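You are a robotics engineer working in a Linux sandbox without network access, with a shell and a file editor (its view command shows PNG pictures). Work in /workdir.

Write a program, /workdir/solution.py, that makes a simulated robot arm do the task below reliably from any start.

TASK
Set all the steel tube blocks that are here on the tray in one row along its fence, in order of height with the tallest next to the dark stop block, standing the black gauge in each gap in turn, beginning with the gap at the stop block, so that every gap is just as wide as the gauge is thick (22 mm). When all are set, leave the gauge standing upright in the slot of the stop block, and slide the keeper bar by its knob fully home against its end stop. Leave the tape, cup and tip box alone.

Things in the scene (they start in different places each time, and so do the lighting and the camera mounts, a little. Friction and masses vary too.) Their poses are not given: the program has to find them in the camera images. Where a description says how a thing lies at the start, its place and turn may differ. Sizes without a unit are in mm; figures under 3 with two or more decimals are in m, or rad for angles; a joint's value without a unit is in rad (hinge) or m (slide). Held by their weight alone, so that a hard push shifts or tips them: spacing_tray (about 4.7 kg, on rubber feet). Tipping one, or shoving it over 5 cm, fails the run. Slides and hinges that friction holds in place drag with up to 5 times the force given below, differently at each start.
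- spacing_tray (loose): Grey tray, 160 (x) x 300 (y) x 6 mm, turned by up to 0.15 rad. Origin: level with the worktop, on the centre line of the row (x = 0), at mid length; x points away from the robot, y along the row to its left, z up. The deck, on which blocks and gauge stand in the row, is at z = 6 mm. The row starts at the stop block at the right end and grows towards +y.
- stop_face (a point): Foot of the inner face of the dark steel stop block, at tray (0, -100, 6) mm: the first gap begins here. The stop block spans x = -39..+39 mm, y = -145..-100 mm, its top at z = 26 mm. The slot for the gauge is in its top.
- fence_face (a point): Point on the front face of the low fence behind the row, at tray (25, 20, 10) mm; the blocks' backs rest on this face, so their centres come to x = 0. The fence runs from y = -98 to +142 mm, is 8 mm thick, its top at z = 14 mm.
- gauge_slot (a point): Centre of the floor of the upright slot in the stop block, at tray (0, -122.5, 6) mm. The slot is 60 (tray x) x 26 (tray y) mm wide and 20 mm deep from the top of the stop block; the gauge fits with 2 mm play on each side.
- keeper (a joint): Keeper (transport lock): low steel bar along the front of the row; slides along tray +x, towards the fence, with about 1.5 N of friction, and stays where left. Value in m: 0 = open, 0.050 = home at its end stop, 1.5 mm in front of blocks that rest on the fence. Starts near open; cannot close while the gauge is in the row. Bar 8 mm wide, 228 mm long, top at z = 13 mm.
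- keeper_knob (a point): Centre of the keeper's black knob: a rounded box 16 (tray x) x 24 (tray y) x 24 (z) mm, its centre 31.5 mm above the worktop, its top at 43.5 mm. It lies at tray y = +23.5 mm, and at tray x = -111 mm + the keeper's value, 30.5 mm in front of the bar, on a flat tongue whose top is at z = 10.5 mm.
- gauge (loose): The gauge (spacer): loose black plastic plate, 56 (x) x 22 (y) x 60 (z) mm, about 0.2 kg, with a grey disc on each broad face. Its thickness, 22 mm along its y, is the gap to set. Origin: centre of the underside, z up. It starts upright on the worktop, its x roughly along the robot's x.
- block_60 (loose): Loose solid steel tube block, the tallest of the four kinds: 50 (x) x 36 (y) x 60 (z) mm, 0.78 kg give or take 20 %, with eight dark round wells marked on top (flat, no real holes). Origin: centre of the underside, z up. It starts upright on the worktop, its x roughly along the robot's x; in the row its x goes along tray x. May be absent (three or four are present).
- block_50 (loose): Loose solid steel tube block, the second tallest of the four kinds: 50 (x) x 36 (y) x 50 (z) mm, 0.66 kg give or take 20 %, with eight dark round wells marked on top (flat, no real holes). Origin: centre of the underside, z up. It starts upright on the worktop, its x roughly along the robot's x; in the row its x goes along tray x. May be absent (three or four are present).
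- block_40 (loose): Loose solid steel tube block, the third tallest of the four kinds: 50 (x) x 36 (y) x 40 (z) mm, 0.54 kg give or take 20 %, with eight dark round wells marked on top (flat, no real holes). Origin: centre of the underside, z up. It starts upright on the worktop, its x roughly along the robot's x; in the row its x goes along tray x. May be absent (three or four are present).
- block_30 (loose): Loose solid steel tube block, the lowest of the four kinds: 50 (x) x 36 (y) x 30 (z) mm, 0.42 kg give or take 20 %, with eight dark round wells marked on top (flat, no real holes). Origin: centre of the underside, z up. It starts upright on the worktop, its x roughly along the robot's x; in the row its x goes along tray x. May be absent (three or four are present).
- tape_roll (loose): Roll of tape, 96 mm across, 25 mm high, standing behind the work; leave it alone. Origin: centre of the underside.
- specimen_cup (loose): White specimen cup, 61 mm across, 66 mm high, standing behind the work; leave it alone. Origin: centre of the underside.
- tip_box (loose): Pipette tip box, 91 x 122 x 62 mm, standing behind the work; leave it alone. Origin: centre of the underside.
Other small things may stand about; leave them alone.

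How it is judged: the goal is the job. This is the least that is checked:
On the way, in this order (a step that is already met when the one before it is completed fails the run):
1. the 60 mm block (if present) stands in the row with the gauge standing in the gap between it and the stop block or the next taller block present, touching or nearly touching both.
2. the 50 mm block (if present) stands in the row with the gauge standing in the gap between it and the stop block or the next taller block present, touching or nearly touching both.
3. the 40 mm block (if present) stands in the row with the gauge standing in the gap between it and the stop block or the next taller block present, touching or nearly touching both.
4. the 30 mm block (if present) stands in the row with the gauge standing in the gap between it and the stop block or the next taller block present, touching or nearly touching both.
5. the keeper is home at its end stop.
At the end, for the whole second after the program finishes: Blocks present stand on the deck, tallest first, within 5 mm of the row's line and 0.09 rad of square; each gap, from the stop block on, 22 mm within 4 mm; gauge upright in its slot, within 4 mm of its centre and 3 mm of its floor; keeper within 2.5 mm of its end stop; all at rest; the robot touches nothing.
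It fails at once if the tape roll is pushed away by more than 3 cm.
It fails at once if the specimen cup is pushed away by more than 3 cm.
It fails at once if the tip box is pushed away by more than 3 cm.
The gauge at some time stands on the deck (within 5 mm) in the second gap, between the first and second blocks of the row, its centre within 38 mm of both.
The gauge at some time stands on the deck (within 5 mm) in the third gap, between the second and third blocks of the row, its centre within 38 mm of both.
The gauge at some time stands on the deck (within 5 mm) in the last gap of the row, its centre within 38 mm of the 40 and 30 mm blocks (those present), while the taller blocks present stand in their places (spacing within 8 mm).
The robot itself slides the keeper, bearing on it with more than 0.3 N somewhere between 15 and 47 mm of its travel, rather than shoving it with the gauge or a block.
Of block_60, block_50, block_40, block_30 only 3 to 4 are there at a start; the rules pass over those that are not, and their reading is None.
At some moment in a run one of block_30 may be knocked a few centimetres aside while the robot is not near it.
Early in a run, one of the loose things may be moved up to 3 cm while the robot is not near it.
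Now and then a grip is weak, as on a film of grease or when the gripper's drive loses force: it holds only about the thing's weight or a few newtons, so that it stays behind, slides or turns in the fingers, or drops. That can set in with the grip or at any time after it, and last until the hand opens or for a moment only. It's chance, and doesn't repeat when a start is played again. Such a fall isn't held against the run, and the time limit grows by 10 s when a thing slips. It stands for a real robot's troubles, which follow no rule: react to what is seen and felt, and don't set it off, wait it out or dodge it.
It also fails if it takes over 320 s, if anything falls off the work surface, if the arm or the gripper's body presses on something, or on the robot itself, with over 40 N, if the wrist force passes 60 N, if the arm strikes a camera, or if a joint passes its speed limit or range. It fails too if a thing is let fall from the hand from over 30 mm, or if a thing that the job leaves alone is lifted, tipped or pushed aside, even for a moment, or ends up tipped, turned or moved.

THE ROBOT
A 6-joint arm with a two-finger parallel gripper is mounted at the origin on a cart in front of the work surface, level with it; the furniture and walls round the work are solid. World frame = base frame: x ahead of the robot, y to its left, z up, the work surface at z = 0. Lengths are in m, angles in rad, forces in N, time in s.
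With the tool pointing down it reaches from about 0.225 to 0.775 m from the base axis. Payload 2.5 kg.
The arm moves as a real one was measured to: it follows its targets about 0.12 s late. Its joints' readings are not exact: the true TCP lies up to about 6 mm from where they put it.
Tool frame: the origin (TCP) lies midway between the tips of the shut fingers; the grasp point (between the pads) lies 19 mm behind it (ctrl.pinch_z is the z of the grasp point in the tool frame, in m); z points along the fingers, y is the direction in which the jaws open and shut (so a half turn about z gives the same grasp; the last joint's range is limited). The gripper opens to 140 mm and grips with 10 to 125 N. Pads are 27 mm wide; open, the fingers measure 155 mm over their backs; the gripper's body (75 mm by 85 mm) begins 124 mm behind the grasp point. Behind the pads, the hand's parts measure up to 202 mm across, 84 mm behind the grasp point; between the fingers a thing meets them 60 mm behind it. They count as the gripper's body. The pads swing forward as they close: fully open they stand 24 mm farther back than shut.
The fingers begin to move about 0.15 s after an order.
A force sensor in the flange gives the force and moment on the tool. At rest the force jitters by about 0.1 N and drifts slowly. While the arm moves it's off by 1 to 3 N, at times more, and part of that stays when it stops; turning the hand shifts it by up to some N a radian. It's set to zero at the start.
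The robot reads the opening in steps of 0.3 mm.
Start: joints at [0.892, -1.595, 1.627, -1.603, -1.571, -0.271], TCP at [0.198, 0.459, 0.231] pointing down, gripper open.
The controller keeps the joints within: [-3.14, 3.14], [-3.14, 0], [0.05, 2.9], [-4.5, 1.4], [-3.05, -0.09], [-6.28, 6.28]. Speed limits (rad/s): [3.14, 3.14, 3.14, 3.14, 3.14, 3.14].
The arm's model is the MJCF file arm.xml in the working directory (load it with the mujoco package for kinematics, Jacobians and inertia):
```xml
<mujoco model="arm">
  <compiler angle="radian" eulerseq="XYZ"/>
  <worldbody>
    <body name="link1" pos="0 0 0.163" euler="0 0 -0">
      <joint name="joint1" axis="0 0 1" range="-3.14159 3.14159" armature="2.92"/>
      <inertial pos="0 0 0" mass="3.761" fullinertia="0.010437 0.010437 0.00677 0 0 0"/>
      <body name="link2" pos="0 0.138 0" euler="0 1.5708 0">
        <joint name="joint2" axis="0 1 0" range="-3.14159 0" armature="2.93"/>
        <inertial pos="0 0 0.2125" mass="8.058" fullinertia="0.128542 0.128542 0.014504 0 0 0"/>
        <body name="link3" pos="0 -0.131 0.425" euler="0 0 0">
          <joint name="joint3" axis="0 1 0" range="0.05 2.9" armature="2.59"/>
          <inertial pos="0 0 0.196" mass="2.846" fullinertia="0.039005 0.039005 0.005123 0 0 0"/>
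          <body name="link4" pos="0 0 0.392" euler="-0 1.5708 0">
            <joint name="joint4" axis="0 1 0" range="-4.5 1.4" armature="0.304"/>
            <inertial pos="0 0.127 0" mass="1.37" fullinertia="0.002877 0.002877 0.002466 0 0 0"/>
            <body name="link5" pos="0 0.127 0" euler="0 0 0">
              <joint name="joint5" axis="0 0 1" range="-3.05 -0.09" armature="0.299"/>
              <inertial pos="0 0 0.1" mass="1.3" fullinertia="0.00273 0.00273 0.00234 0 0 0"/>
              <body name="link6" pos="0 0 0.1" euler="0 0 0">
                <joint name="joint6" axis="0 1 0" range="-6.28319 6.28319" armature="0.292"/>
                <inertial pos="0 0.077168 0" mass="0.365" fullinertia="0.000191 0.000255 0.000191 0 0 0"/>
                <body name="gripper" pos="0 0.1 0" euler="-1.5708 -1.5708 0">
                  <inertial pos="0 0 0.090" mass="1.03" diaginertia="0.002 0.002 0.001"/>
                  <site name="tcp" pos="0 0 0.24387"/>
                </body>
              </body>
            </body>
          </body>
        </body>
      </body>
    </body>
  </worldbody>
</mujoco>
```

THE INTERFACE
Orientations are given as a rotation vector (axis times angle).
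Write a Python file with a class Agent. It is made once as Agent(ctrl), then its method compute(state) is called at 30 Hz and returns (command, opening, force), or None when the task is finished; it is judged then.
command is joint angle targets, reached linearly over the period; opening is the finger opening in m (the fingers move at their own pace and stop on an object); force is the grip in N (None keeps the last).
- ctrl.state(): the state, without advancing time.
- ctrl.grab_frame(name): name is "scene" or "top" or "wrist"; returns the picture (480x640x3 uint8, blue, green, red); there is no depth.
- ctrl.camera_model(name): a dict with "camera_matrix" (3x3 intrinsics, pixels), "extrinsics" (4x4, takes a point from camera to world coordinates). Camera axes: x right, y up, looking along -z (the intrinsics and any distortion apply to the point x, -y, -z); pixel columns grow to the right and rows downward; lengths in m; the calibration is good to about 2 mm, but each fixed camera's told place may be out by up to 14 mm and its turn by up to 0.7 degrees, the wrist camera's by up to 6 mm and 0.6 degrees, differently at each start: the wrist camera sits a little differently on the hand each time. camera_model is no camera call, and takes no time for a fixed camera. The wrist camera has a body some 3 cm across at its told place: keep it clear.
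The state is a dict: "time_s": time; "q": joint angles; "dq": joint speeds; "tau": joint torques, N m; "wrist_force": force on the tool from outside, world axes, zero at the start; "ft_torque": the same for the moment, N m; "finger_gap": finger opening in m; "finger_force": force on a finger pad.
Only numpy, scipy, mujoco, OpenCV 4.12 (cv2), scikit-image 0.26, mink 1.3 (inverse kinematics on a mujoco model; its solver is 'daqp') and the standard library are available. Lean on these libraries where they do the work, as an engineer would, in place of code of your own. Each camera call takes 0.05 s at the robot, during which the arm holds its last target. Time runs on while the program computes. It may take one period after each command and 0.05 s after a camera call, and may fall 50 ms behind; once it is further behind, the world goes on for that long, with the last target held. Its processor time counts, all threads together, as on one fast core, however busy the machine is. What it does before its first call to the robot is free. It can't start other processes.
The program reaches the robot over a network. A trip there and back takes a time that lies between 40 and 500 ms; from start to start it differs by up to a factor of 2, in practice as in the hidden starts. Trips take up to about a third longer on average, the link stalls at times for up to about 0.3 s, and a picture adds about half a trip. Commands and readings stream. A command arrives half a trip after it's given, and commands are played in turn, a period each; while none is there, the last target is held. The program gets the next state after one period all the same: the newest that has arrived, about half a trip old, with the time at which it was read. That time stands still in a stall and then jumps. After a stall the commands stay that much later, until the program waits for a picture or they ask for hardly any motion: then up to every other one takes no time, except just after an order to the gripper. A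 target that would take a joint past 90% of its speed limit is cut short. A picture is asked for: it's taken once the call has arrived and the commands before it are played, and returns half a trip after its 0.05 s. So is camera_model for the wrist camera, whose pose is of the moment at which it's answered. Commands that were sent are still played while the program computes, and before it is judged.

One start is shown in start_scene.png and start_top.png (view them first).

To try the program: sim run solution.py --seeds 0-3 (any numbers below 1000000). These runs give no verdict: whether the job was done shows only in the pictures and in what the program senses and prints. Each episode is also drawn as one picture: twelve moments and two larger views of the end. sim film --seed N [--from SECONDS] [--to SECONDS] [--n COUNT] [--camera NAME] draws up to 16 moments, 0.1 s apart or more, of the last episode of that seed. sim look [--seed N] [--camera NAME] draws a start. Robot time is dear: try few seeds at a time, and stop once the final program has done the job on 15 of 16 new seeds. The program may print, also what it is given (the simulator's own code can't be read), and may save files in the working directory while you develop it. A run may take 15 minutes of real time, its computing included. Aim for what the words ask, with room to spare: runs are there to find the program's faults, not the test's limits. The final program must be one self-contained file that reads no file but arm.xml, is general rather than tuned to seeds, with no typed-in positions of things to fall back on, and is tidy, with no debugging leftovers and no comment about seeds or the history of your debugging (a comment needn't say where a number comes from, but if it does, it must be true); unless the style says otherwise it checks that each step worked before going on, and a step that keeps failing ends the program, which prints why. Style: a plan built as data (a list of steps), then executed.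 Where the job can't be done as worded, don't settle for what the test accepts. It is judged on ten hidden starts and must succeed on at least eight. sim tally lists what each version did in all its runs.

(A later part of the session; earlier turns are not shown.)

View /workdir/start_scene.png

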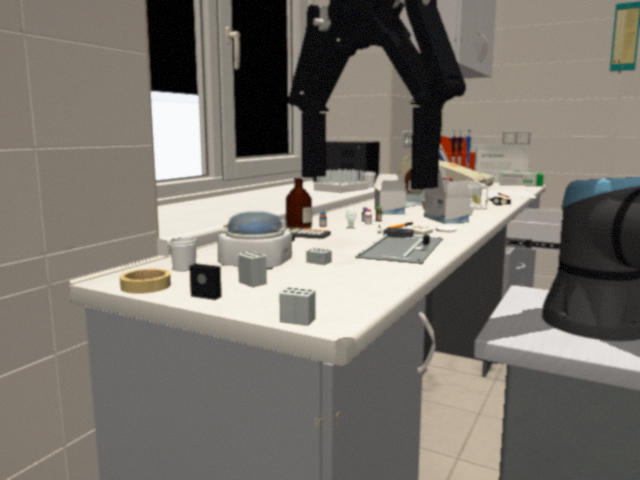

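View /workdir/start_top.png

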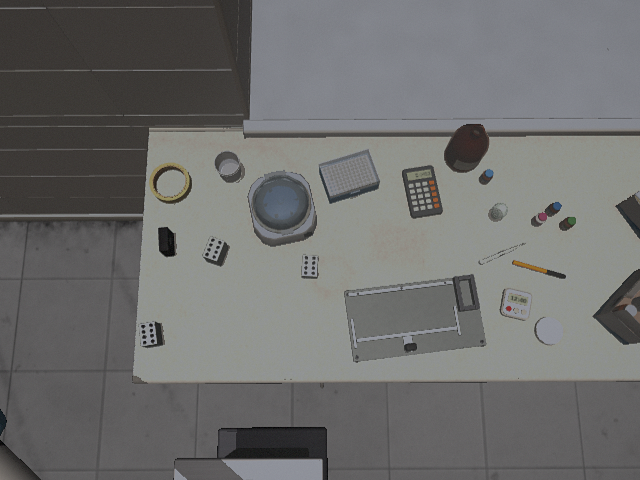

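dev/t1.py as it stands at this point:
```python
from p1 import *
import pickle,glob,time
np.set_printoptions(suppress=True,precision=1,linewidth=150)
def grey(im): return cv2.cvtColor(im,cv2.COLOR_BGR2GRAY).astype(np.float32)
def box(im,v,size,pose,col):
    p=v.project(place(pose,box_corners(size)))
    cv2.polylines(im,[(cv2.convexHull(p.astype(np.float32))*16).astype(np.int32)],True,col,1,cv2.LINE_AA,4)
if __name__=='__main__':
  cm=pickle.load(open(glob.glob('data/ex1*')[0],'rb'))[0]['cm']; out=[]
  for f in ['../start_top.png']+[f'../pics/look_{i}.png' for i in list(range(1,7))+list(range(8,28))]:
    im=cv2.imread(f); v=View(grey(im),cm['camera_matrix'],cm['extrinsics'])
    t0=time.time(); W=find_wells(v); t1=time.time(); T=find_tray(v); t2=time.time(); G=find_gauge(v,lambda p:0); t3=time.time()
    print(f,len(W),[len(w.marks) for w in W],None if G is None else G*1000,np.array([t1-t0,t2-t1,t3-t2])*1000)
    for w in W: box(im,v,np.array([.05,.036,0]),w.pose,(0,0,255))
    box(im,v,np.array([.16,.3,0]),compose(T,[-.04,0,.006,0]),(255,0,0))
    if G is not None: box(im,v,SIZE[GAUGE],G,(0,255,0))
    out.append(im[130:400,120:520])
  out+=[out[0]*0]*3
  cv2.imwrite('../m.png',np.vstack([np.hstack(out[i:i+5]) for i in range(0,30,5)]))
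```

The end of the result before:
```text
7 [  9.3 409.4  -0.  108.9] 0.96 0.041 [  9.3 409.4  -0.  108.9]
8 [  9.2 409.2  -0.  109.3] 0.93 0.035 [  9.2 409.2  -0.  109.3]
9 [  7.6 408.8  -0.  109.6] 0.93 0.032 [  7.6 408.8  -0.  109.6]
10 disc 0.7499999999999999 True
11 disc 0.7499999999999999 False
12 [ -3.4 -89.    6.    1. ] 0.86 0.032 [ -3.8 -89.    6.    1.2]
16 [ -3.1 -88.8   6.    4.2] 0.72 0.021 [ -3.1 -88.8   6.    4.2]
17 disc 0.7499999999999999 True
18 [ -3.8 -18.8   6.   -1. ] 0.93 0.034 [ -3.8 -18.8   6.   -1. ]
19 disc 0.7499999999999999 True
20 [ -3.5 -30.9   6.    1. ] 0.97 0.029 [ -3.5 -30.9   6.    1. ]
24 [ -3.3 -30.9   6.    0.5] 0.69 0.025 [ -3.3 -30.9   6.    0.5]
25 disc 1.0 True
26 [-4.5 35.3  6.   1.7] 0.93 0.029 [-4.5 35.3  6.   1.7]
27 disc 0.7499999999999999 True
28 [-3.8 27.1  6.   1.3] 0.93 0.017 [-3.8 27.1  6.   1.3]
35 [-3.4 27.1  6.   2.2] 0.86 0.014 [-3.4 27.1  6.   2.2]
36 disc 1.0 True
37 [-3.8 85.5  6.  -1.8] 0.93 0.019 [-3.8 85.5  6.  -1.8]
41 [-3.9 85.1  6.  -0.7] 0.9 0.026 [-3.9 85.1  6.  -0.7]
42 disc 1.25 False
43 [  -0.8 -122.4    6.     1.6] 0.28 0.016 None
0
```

```bash
cd /workdir/dev; python - <<'E'
from t1 import *
rec,log=pickle.load(open(glob.glob(f'data/run_2225424*')[0],'rb'))
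cv2.imwrite('../m2.png',np.hstack([cv2.resize(rec[i]['g'][70:230,260:420],None,fx=3,fy=3,interpolation=cv2.INTER_CUBIC) for i in (12,16,24,43)]))
E
cd ..; cat dev/p1.py dev/p2.py dev/tail.py > dev/dbg.py; time sim run dev/dbg.py --seeds 20-22
```

View /workdir/m2.png

```text
seed 20: ran (131.3 s, 4.94 s of it while the program computed)
  peaks (forces smoothed over 0.04 s; joint_speed as a share of its limit): {'wrist_N': 7.29, 'joint_speed': 0.46}
  printed:
    tag 2229007_1653
        11.1 #6 cal [3, 3, 3, 3, 3] [[491.4, -313.6, -0.0, 2.8], [579.1, 22.3, 59.9, 77.7], [475.6, 13.2, 50.1, -215.3], [560.1, 111.9, 39.8, -52.8], [437.5, 147.8, 29.9, -160.3]] [ 0.   4.3  3.7 -5.4 -1.2  4.9] [-0.2 -1.1  1.5]
    [ 11.1 s] Found block_60, block_50, block_40, block_30.
        12.9 #7 gauge [ 35.7 485.8   0.  357. ] 0.96 0.43
        15.3 #7 grip gauge [ 0.   4.  35.4  0. ]
        20.4 #8 tray True
        23.2 #9 hold gauge 1.0
        25.0 #9 release gauge [-0.3  0.8  0.9]
        27.2 #10 gauge [ -3.3 -88.9   6.    3.1] 0.98 0.28
        29.2 #11 block_60 [ 88.5 335.7   0.   74.7]
        31.4 #11 grip block_60 [ 0.   0.  32.1  0. ]
        39.5 #12 hold block_60 0.254656481729608
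        41.2 #12 release block_60 [-1.2  1.4  3. ]
        43.4 #13 block_60 [ -0.1 -59.8   6.    0.6]
        44.3 #14 gauge [ -3.3 -89.    6.    0.1] 0.9 0.29
    [ 44.3 s] block_60 set, gap 22.1 mm.
        44.3 #14 gauge [ -3.3 -89.    6.    0.1] 0.9 0.29
        46.5 #14 grip gauge [ 0.  -4.  35.4  0. ]
        49.8 #15 hold gauge 1.2
        51.6 #15 release gauge [-0.3  0.2 -2.2]
        53.7 #16 gauge [ -3.6 -18.3   6.   -0.3] 0.94 0.29
        53.7 #16 gauge [ -3.6 -18.3   6.   -0.3] 0.94 0.29
        55.9 #16 grip gauge [ 0.   4.  35.4  0. ]
        57.3 #17 hold gauge 3.3
        59.1 #17 release gauge [-0.3  0.2 -1.9]
        61.2 #18 gauge [ -2.8 -31.2   6.    2.9] 0.5 0.3
        67.7 #20 gauge [ -3.1 -31.2   6.    2.1] 0.5 0.31
    [ 67.7 s] Stand(thing='gauge', after='block_60', slack=0.0): gauge was not found standing upright.
        68.4 #20 gauge [ -3.1 -31.2   6.    2.1] 0.5 0.31
        74.7 #22 gauge [ -3.1 -31.2   6.   -0.5] 0.5 0.3
    [ 74.7 s] While recovering: gauge was not found standing upright.
        74.7 #22 gauge [ -3.1 -31.2   6.   -0.5] 0.5 0.3
        81.4 #24 gauge [ -3.9 -31.3   6.    2.3] 0.5 0.36
    [ 81.4 s] Stand(thing='gauge', after='block_60', slack=0.0): gauge was not found standing upright.
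        82.0 #24 gauge [ -3.9 -31.3   6.    2.3] 0.5 0.36
        88.5 #26 gauge [ -4.1 -31.2   6.    0.5] 0.5 0.36
    [ 88.5 s] While recovering: gauge was not found standing upright.
        88.5 #26 gauge [ -4.1 -31.2   6.    0.5] 0.5 0.36
        95.2 #28 gauge [ -3.1 -31.2   6.    3.1] 0.5 0.31
    [ 95.2 s] Stand(thing='gauge', after='block_60', slack=0.0): gauge was not found standing upright.
        95.8 #28 gauge [ -3.1 -31.2   6.    3.1] 0.5 0.31
       102.3 #30 gauge [ -4.  -31.2   6.    4.2] 0.5 0.35
    [102.3 s] While recovering: gauge was not found standing upright.
       102.3 #30 gauge [ -4.  -31.2   6.    4.2] 0.5 0.35
       109.0 #32 gauge [ -3.1 -31.3   6.   -1. ] 0.5 0.3
    [109.0 s] Stand(thing='gauge', after='block_60', slack=0.0): gauge was not found standing upright.
       109.7 #32 gauge [ -3.1 -31.3   6.   -1. ] 0.5 0.3
       116.2 #34 gauge [ -3.1 -31.2   6.    1.6] 0.5 0.31
    [116.2 s] While recovering: gauge was not found standing upright.
       116.2 #34 gauge [ -3.1 -31.2   6.    1.6] 0.5 0.31
       122.7 #36 gauge [ -3.1 -31.2   6.    3.2] 0.5 0.31
    [122.7 s] Stand(thing='gauge', after='block_60', slack=0.0): gauge was not found standing upright.
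       123.4 #36 gauge [ -3.1 -31.2   6.    3.2] 0.5 0.31
       129.9 #38 gauge [ -3.1 -31.2   6.    1.6] 0.5 0.31
    [129.9 s] While recovering: gauge was not found standing upright.
    [129.9 s] Stopped: Stand(thing='gauge', after='block_60', slack=0.0) failed 5 times.
seed 21: ran (228.83 s, 5.61 s of it while the program computed)
  peaks (forces smoothed over 0.04 s; joint_speed as a share of its limit): {'wrist_N': 23.72, 'joint_speed': 0.46}
  printed:
    tag 2229009_1657
        10.7 #6 cal [3, 3, 3, 3, 3] [[526.4, -265.2, 0.0, -128.2], [476.2, -35.0, 50.1, 81.4], [515.1, 32.0, 59.7, -198.9], [497.7, 175.5, 29.8, -86.1], [513.7, 104.7, 39.6, 94.5]] [ 0.   3.3  4.1 -5.2 -0.8  4. ] [-0.7  0.7  1.3]
    [ 10.7 s] Found block_60, block_50, block_40, block_30.
        12.5 #7 gauge [ 70.8 417.8  -0.  176. ] 0.36 0.62
        13.4 #8 gauge [ 65.3 401.1  -0.  176.8] 0.93 0.28
        15.6 #8 grip gauge [ 0.   4.  35.4  0. ]
        20.8 #9 tray True
        23.6 #10 hold gauge -1.0
    [ 24.4 s] Stand(thing='gauge', after=None, slack=0.0): the hand met a force of [-4.  3. 19.] N.
        27.4 #11 gauge [ -4.3 -81.    6.   -4.8] 0.93 0.29
        27.4 #11 gauge [ -4.3 -81.    6.   -4.8] 0.93 0.29
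        29.6 #11 grip gauge [ 0.   4.  35.4  0. ]
        30.7 #12 hold gauge 1.8
        32.5 #12 release gauge [-0.   0.8 -1.9]
        34.6 #13 gauge [ -3.6 -88.8   6.    5.2] 0.85 0.29
        36.4 #14 block_60 [-49.4 293.4  -0.  -70.1]
        38.7 #14 grip block_60 [ 0.   0.  32.1  0. ]
    [ 39.3 s] Stand(thing='block_60', after=None, slack=0.0): block_60 is not between the fingers.
        41.1 #15 block_60 [-49.3 293.4  -0.  -71. ]
        43.0 #16 gauge [ -4.  -88.9   6.    2.2] 0.79 0.29
        44.8 #17 block_60 [-49.3 293.4  -0.  -70.9]
        47.1 #17 grip block_60 [ 0.   0.  32.1  0. ]
        53.9 #18 hold block_60 0.4989243854874452
        55.6 #18 release block_60 [-1.1  2.3  4. ]
        57.8 #19 block_60 [ -0.1 -59.8   6.   -0.6]
        58.6 #20 gauge [ -3.4 -88.9   6.    1.6] 0.85 0.28
    [ 58.6 s] block_60 set, gap 22.1 mm.
        58.6 #20 gauge [ -3.4 -88.9   6.    1.6] 0.85 0.28
        60.9 #20 grip gauge [ 0.  -4.  35.4  0. ]
        64.1 #21 hold gauge 2.0
        65.9 #21 release gauge [ 0.2  0.6 -2.5]
        68.1 #22 gauge [ -4.  -18.5   6.   -2.5] 0.9 0.28
        68.1 #22 gauge [ -4.  -18.5   6.   -2.5] 0.9 0.28
        70.3 #22 grip gauge [ 0.   4.  35.4  0. ]
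        71.4 #23 hold gauge 2.0
        73.2 #23 release gauge [ 0.4  0.6 -2.4]
        75.3 #24 gauge [ -4.3 -30.9   6.    2.6] 0.5 0.28
        81.5 #26 gauge [ -3.2 -31.1   6.   -1.4] 0.95 0.29
        82.3 #27 gauge [ -3.2 -31.    6.    1.1] 0.5 0.29
    [ 82.3 s] Stand(thing='gauge', after='block_60', slack=0.0): gauge was not found standing upright.
        83.0 #27 gauge [ -3.2 -31.    6.    1.1] 0.5 0.29
        89.2 #29 gauge [ -3.1 -31.2   6.   -1.4] 0.99 0.29
        90.0 #30 gauge [ -3.2 -31.    6.   -0.1] 0.5 0.29
    [ 90.0 s] While recovering: gauge was not found standing upright.
        91.7 #31 block_50 [-79.3 221.9  -0.  209.5]
        94.1 #31 grip block_50 [ 0.   0.  22.1  0. ]
        99.4 #32 hold block_50 0.5786160596804919
       101.2 #32 release block_50 [-1.6  2.3  4.2]
       103.5 #33 block_50 [-0.1 -1.8  6.  -0.8]
       104.3 #34 gauge [ -2.9 -30.8   6.   -0.2] 0.5 0.29
       110.6 #36 gauge [ -3.2 -31.    6.   -1.5] 0.77 0.29
       111.4 #37 gauge [ -3.  -30.9   6.   -1.8] 0.5 0.29
    [111.4 s] Stand(thing='block_50', after='block_60', slack=0.0): gauge was not found standing upright.
       112.0 #37 gauge [ -3.  -30.9   6.   -1.8] 0.5 0.29
       118.3 #39 gauge [ -3.  -31.2   6.   -1.6] 0.74 0.29
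       119.1 #40 gauge [ -2.9 -30.9   6.   -0.3] 0.5 0.29
    [119.1 s] While recovering: gauge was not found standing upright.
       120.1 #41 block_50 [-0.1 -1.7  6.  -0.3]
       122.4 #41 grip block_50 [ 0.   0.  22.1  0. ]
       126.5 #42 hold block_50 0.4841562661647316
       128.3 #42 release block_50 [-1.3  1.3 -0.3]
       130.5 #43 block_50 [-0.4 -1.6  6.  -0.4]
       131.4 #44 gauge [ -2.8 -30.8   6.   -0.2] 0.5 0.29
       137.6 #46 gauge [ -3.  -31.    6.   -3.2] 0.75 0.29
       138.4 #47 gauge [ -2.8 -30.7   6.   -3.1] 0.5 0.29
    [138.4 s] Stand(thing='block_50', after='block_60', slack=0.0): gauge was not found standing upright.
       139.1 #47 gauge [ -2.8 -30.7   6.   -3.1] 0.5 0.29
       145.4 #49 gauge [ -3.  -31.    6.   -2.9] 0.75 0.28
       146.2 #50 gauge [ -2.8 -30.7   6.   -2.6] 0.5 0.29
    [146.2 s] While recovering: gauge was not found standing upright.
       147.1 #51 block_50 [-0.4 -1.6  6.  -0.5]
       149.5 #51 grip block_50 [ 0.   0.  22.1  0. ]
       153.8 #52 hold block_50 0.4828906181802992
       155.6 #52 release block_50 [-1.3  1.5 -0.5]
       157.8 #53 block_50 [-0.4 -1.6  6.   0.1]
       158.6 #54 gauge [ -2.8 -30.7   6.   -2.8] 0.5 0.29
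       164.8 #56 gauge [ -3.  -31.    6.   -2.8] 0.77 0.28
       165.6 #57 gauge [ -2.8 -30.7   6.   -3. ] 0.5 0.29
    [165.6 s] Stand(thing='block_50', after='block_60', slack=0.0): gauge was not found standing upright.
       166.2 #57 gauge [ -2.8 -30.7   6.   -3. ] 0.5 0.29
       172.5 #59 gauge [ -2.9 -31.1   6.   -1.3] 0.73 0.28
       173.2 #60 gauge [ -2.8 -30.8   6.   -2.5] 0.5 0.29
    [173.2 s] While recovering: gauge was not found standing upright.
       174.2 #61 block_50 [-0.4 -1.6  6.  -0.1]
       176.6 #61 grip block_50 [ 0.   0.  22.1  0. ]
       180.7 #62 hold block_50 0.48208581539542195
       182.5 #62 release block_50 [-0.4  1.  -2.1]
       184.7 #63 block_50 [-0.4 -1.6  6.  -0.3]
       185.6 #64 gauge [ -2.8 -30.8   6.   -3.9] 0.5 0.29
       191.8 #66 gauge [ -3.  -31.    6.   -3.3] 0.75 0.28
       192.6 #67 gauge [ -2.8 -30.7   6.   -2.7] 0.5 0.28
    [192.6 s] Stand(thing='block_50', after='block_60', slack=0.0): gauge was not found standing upright.
       193.3 #67 gauge [ -2.8 -30.7   6.   -2.7] 0.5 0.28
       199.6 #69 gauge [ -2.9 -31.2   6.   -1. ] 0.74 0.29
       200.4 #70 gauge [ -2.8 -30.8   6.   -1.8] 0.5 0.28
    [200.4 s] While recovering: gauge was not found standing upright.
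       201.4 #71 block_50 [-0.4 -1.6  6.  -0.6]
       203.7 #71 grip block_50 [ 0.   0.  22.1  0. ]
       207.8 #72 hold block_50 0.4851896111013474
       209.6 #72 release block_50 [-0.9  1.1 -0.4]
       211.8 #73 block_50 [-0.4 -1.6  6.  -0.4]
       212.7 #74 gauge [ -2.8 -30.8   6.   -2.3] 0.5 0.29
       218.9 #76 gauge [ -3.  -30.9   6.   -2.4] 0.77 0.29
       219.7 #77 gauge [ -3.1 -31.    6.   -1.8] 0.5 0.29
    [219.7 s] Stand(thing='block_50', after='block_60', slack=0.0): gauge was not found standing upright.
       220.3 #77 gauge [ -3.1 -31.    6.   -1.8] 0.5 0.29
       226.7 #79 gauge [ -3.  -31.    6.   -3.2] 0.77 0.28
       227.4 #80 gauge [ -3.1 -31.    6.   -2. ] 0.5 0.29
    [227.4 s] While recovering: gauge was not found standing upright.
    [227.4 s] Stopped: Stand(thing='block_50', after='block_60', slack=0.0) failed 5 times.
seed 22: ran (148.87 s, 1.98 s of it while the program computed)
  peaks (forces smoothed over 0.04 s; joint_speed as a share of its limit): {'wrist_N': 14.19, 'joint_speed': 0.46}
  printed:
    tag 2229008_1656
        11.2 #6 cal [3, 3, 3, 1, 3, 1, 2] [[511.8, -293.6, -0.0, 41.5], [489.3, 33.7, 39.6, 144.6], [486.1, -36.0, 49.7, -229.3], [489.0, 175.7, 59.6, 163.7], [468.3, 103.6, 30.0, 202.9], [485.9, -33.6, 47.1, -233.2], [478.4, 187.9, 59.7, 164.8]] [ 0.   3.7  3.8 -5.  -0.6  4.7] [ 3.4 -0.6 -2. ]
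    [ 11.2 s] Found block_60, block_50, block_40, block_30.
        13.1 #7 gauge [153.4 449.6   0.  103.8] 1.0 0.28
        15.3 #7 grip gauge [ 0.   4.  35.4  0. ]
        21.0 #8 tray True
        23.8 #9 hold gauge 1.2
        25.6 #9 release gauge [-0.1  0.5  0.6]
        27.7 #10 gauge [ -3.5 -88.9   6.   -1.4] 0.93 0.36
        30.0 #11 block_60 [-13.5 482.4   0.  122.3]
        32.3 #11 grip block_60 [ 0.   0.  32.1  0. ]
        40.1 #12 hold block_60 0.31186299702117637
        41.9 #12 release block_60 [-0.8  2.6  4.2]
        44.0 #13 block_60 [ -0.1 -59.8   6.   -0.2]
        44.9 #14 gauge [ -3.3 -88.9   6.   -0.3] 0.79 0.36
    [ 44.9 s] block_60 set, gap 22.1 mm.
        44.9 #14 gauge [ -3.3 -88.9   6.   -0.3] 0.79 0.36
        47.2 #14 grip gauge [ 0.  -4.  35.4  0. ]
        50.4 #15 hold gauge 1.5
        52.2 #15 release gauge [ 0.2 -0.3 -1.7]
        54.3 #16 gauge [ -3.6 -18.5   6.    2.5] 1.0 0.35
        54.3 #16 gauge [ -3.6 -18.5   6.    2.5] 1.0 0.35
        56.5 #16 grip gauge [ 0.   4.  35.4  0. ]
        57.9 #17 hold gauge 1.8
        59.7 #17 release gauge [ 0.5  0.7 -1.5]
        61.7 #18 gauge [ -3.4 -30.9   6.   -2.3] 0.79 0.35
        63.3 #19 block_50 [ -14.9  258.7    0.  -264.5]
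        65.8 #19 grip block_50 [ 0.   0.  22.1  0. ]
        71.1 #20 hold block_50 0.474097548623849
        72.9 #20 release block_50 [-2.2  3.3  5. ]
        75.1 #21 block_50 [-0.1 -1.8  6.  -6.4]
        76.0 #22 gauge [ -3.2 -31.    6.   -7.8] 0.52 0.35
    [ 76.0 s] block_50 set, gap 22.2 mm.
        76.0 #22 gauge [ -3.2 -31.    6.   -7.8] 0.52 0.35
        78.3 #22 grip gauge [ 0.   4.  49.4  0. ]
        81.5 #23 hold gauge 2.2
        83.3 #23 release gauge [-0.3 -0.9 -2.2]
        85.2 #24 gauge [-3.4 27.4  6.   1.2] 0.83 0.36
        86.8 #25 block_40 [ -9.  328.    0.  102.7]
        89.3 #25 grip block_40 [ 0.   0.  12.1  0. ]
        94.7 #26 hold block_40 0.2750181157329763
        96.5 #26 release block_40 [-1.4  1.7  4.3]
        99.0 #27 block_40 [-0.1 56.3  6.  -0.6]
        99.8 #28 gauge [-3.5 27.2  6.  -4.6] 0.93 0.36
    [ 99.8 s] block_40 set, gap 22.2 mm.
        99.8 #28 gauge [-3.5 27.2  6.  -4.6] 0.93 0.36
       101.9 #28 grip gauge [ 0.   4.  40.4  0. ]
       104.8 #29 hold gauge 1.5
       106.6 #29 release gauge [-0.2 -0.3 -1.8]
       108.6 #30 gauge [-3.7 85.6  6.   0.5] 0.88 0.36
       110.3 #31 block_30 [-27.1 398.7   0.  161.5]
       112.8 #31 grip block_30 [ 0.   0.  10.1  0. ]
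       118.1 #32 hold block_30 0.3268219766236946
       120.0 #32 release block_30 [-1.   1.7  0.1]
       122.3 #33 block_30 [ -0.2 114.4   6.   -2.5]
       123.1 #34 gauge [-3.6 85.2  6.   1.5] 0.97 0.36
    [123.1 s] block_30 set, gap 22.0 mm.
       123.1 #34 gauge [-3.6 85.2  6.   1.5] 0.97 0.36
       125.5 #34 grip gauge [ 0.   4.  35.4  0. ]
       129.4 #35 hold gauge 1.8
       131.3 #35 release gauge [-0.6  0.7  3.3]
       133.7 #36 gauge [   0.9 -122.5    6.    -4.6] 0.94 0.3
       136.2 #38 knob [-105.5   23.5   19.5  -15.5] 0.7777778 5.5
       140.3 #38 settle [-2.7  0.2  1.8]
       140.9 #38 settle [-3.8  0.2  2. ]
       141.5 #38 settle [-6.5  0.8  4. ]
       142.1 #38 settle [-8.9  1.2  6.1]
       142.7 #38 settle [-11.9   1.8   7.7]
       145.2 #39 knob [-61.1  23.7  19.5 -18. ] 0.75 49.9
       147.6 #41 block_30 [ -0.2 114.5   6.   -0.5]
    [147.6 s] Done: the row is set, the gauge stowed and the keeper home.
seed 20 drawn, picture: /workdir/pics/film_6_20.png
seed 21 drawn, picture: /workdir/pics/film_6_21.png
seed 22 drawn, picture: /workdir/pics/film_6_22.png
3 run

real	5m0.641s
user	0m0.023s
sys	0m0.008s
```

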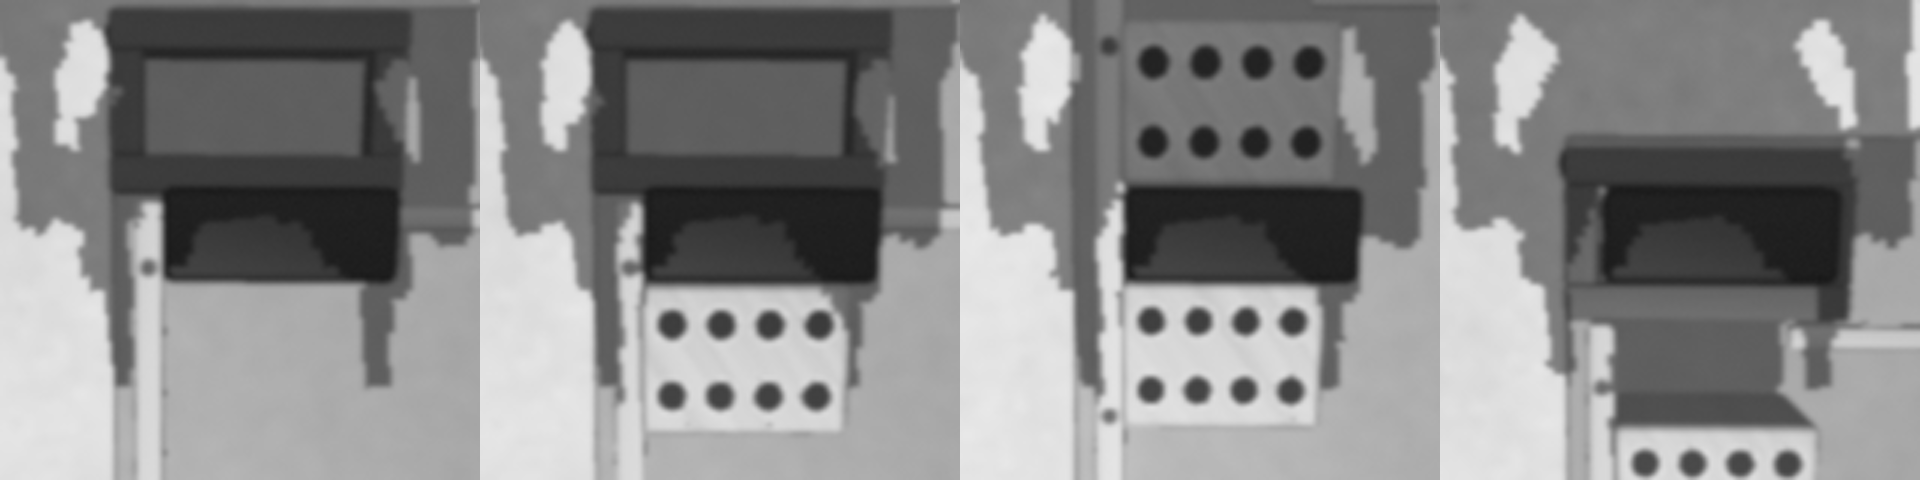

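```bash
cd /workdir/dev; python - <<'E'
from t1 import *
out=[]
for t,ii in (('2229007',(10,14,18,24)),('2229009',(13,24,34,37)),('2229008',(14,18,22,36))):
    rec,log=pickle.load(open(glob.glob(f'data/run_{t}*')[0],'rb'))
    out.append(np.hstack([cv2.resize(rec[i]['g'][70:230,260:420],None,fx=3,fy=3,interpolation=cv2.INTER_CUBIC) for i in ii]))
cv2.imwrite('../m2.png',np.vstack(out))
np.set_printoptions(threshold=100000)
rec,l=pickle.load(open(glob.glob(f'data/run_2229009*')[0],'rb'))
l[:,[1,2,3,8,10]]*=1000
for a,b,s in((15,25,8),(38.3,39.6,2)): print(l[(l[:,0]>a)&(l[:,0]<b)][::s][:,[0,2,3,5,6,7,8,9,10]])
E
```

View /workdir/m2.png

```text
[[  15.   128.2   35.4   -1.2   -1.4    0.3   68.1    0.     0. ]
 [  15.3  128.2   35.4   -0.8   -1.2    0.8   55.1   19.4    0. ]
 [  15.6  128.2   35.4   -1.    -1.1    1.2   55.1   19.5    0. ]
 [  15.8  128.2   46.7   -0.8   -1.5   -2.1   55.1   19.2    0. ]
 [  16.1  128.2   72.2   -1.1   -1.    -2.1   55.1   19.2    0. ]
 [  16.4  128.2   83.4   -0.5   -0.7   -2.    55.1   19.2    0. ]
 [  16.6  128.2   83.4   -0.9   -1.1   -1.5   55.1   19.2    0. ]
 [  16.9  128.2   83.4   -0.7   -1.8   -2.2   55.1   19.2    0. ]
 [  17.2  128.2   83.4    0.6   -1.3   -1.2   55.1   19.2    0. ]
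 [  17.4  128.2   83.5   -2.3   -1.    -2.3   55.1   19.2    0. ]
 [  17.7  128.2  100.3   -0.8   -1.1   -2.9   55.1   19.2    0. ]
 [  17.9  126.6  103.4   -1.2   -1.7   -1.5   55.1   19.2    0. ]
 [  18.2   96.8  103.4   -1.2    0.3   -1.8   55.1   19.2    0. ]
 [  18.5   55.   103.4   -1.4   -0.7   -0.7   55.1   19.2    0. ]
 [  18.8   13.1  103.4   -0.9   -1.    -2.1   55.1   19.2    0. ]
 [  19.   -28.7  103.4   -0.2   -1.4   -1.4   55.1   19.2    0. ]
 [  19.3  -70.6  103.4   -0.6    0.3   -2.4   55.1   20.9    0. ]
 [  19.6 -100.4  103.4   -1.    -1.4   -2.2   55.1   20.9    0. ]
 [  19.8 -102.   101.    -0.8   -1.6   -1.5   55.1   20.9    0. ]
 [  20.1 -102.    77.4   -0.6   -0.8   -1.5   55.1   20.9    0. ]
 [  20.3 -102.    70.4   -1.1   -1.2   -2.4   55.1   20.9    0. ]
 [  20.6 -102.    70.4   -1.2   -1.5   -1.9   55.1   20.9    0. ]
 [  21.1 -114.1   70.4   -0.8   -0.7   -1.9   55.1   20.9    0. ]
 [  21.3 -154.4   70.4   -1.3   -0.8   -1.6   55.1   20.9    0. ]
 [  21.6 -196.2   70.4   -1.7   -1.6   -1.6   55.1   20.9    0. ]
 [  21.9 -238.1   70.4   -0.5    0.1   -2.1   55.1   20.9    0. ]
 [  22.1 -280.    70.4   -1.    -1.6   -1.4   55.1   20.9    0. ]
 [  22.4 -321.7   70.4   -1.4   -1.3   -2.2   55.1   20.9    0. ]
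 [  22.6 -342.7   70.4   -0.7   -1.9   -1.7   55.1   20.9    0. ]
 [  22.9 -342.9   62.9   -1.5   -1.5   -2.1   55.1   20.9    0. ]
 [  23.2 -342.9   55.4   -1.6   -1.4   -1.9   55.1   20.9    0. ]
 [  23.4 -342.9   55.4   -1.    -1.    -1.6   55.1   20.9    0. ]
 [  23.9 -342.9   51.2   -1.1   -0.7   -1.5   55.1   20.9    0. ]
 [  24.1 -342.9   43.9   -1.1   -1.2   -1.5   55.1   20.9    0. ]
 [  24.4 -343.2   44.6   -4.8    2.4   21.9   55.1   22.9    0. ]
 [  24.7 -343.1   44.6   -0.4   -2.     2.6   55.1   21.2    0. ]
 [  24.9 -340.9   44.6   -1.6   -1.9    2.5   55.1   21.2    0. ]]
[[38.3 32.  32.1 -1.1 -1.2  0.2 52.2  0.   0. ]
 [38.4 32.  32.1 -0.7 -0.9  3.2 48.8 32.   0. ]
 [38.5 32.  32.1 -0.9 -1.   2.7 48.8 31.9  0. ]
 [38.5 32.  32.1 -0.7 -1.   2.  48.8 31.9  0. ]
 [38.6 32.  32.1 -0.1 -1.2 -1.2 49.  24.9  0. ]
 [38.6 32.  32.1 -0.1 -1.2  0.3 49.6 14.7  0. ]
 [38.7 32.  32.3 -0.1 -0.9  0.6 49.6 14.1  0. ]
 [38.8 32.  33.9 -0.  -1.2  0.5 49.6 14.1  0. ]
 [38.9 32.  37.7  0.6 -1.2 -0.9 49.6 14.   0. ]
 [38.9 32.  43.4  0.3 -1.4 -1.3 49.6 13.8  0. ]
 [39.  32.  49.8 -0.3 -1.2 -1.8 49.6 13.4  0. ]
 [39.  32.  56.2 -0.5 -0.7 -1.9 49.6 12.2  0. ]
 [39.1 32.  62.7 -0.6 -1.1 -1.  49.6 10.8  0. ]
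 [39.2 32.  69.1 -1.5 -1.4 -0.8 49.6  9.4  0. ]
 [39.2 32.  75.6 -1.  -1.3 -1.1 49.  13.4  0. ]
 [39.3 32.  78.8 -1.  -1.1 -0.5 35.2  0.   0. ]
 [39.3 32.  78.8 -2.4 -0.6 -0.7 25.2  0.   0. ]
 [39.5 32.  78.8 -2.  -0.7  1.   0.   0.   0. ]
 [39.5 32.  78.8 -1.5 -1.3 -0.1  0.   0.   0. ]
 [39.6 32.  78.8 -1.5 -1.1 -0.1  0.   0.   0. ]]
```

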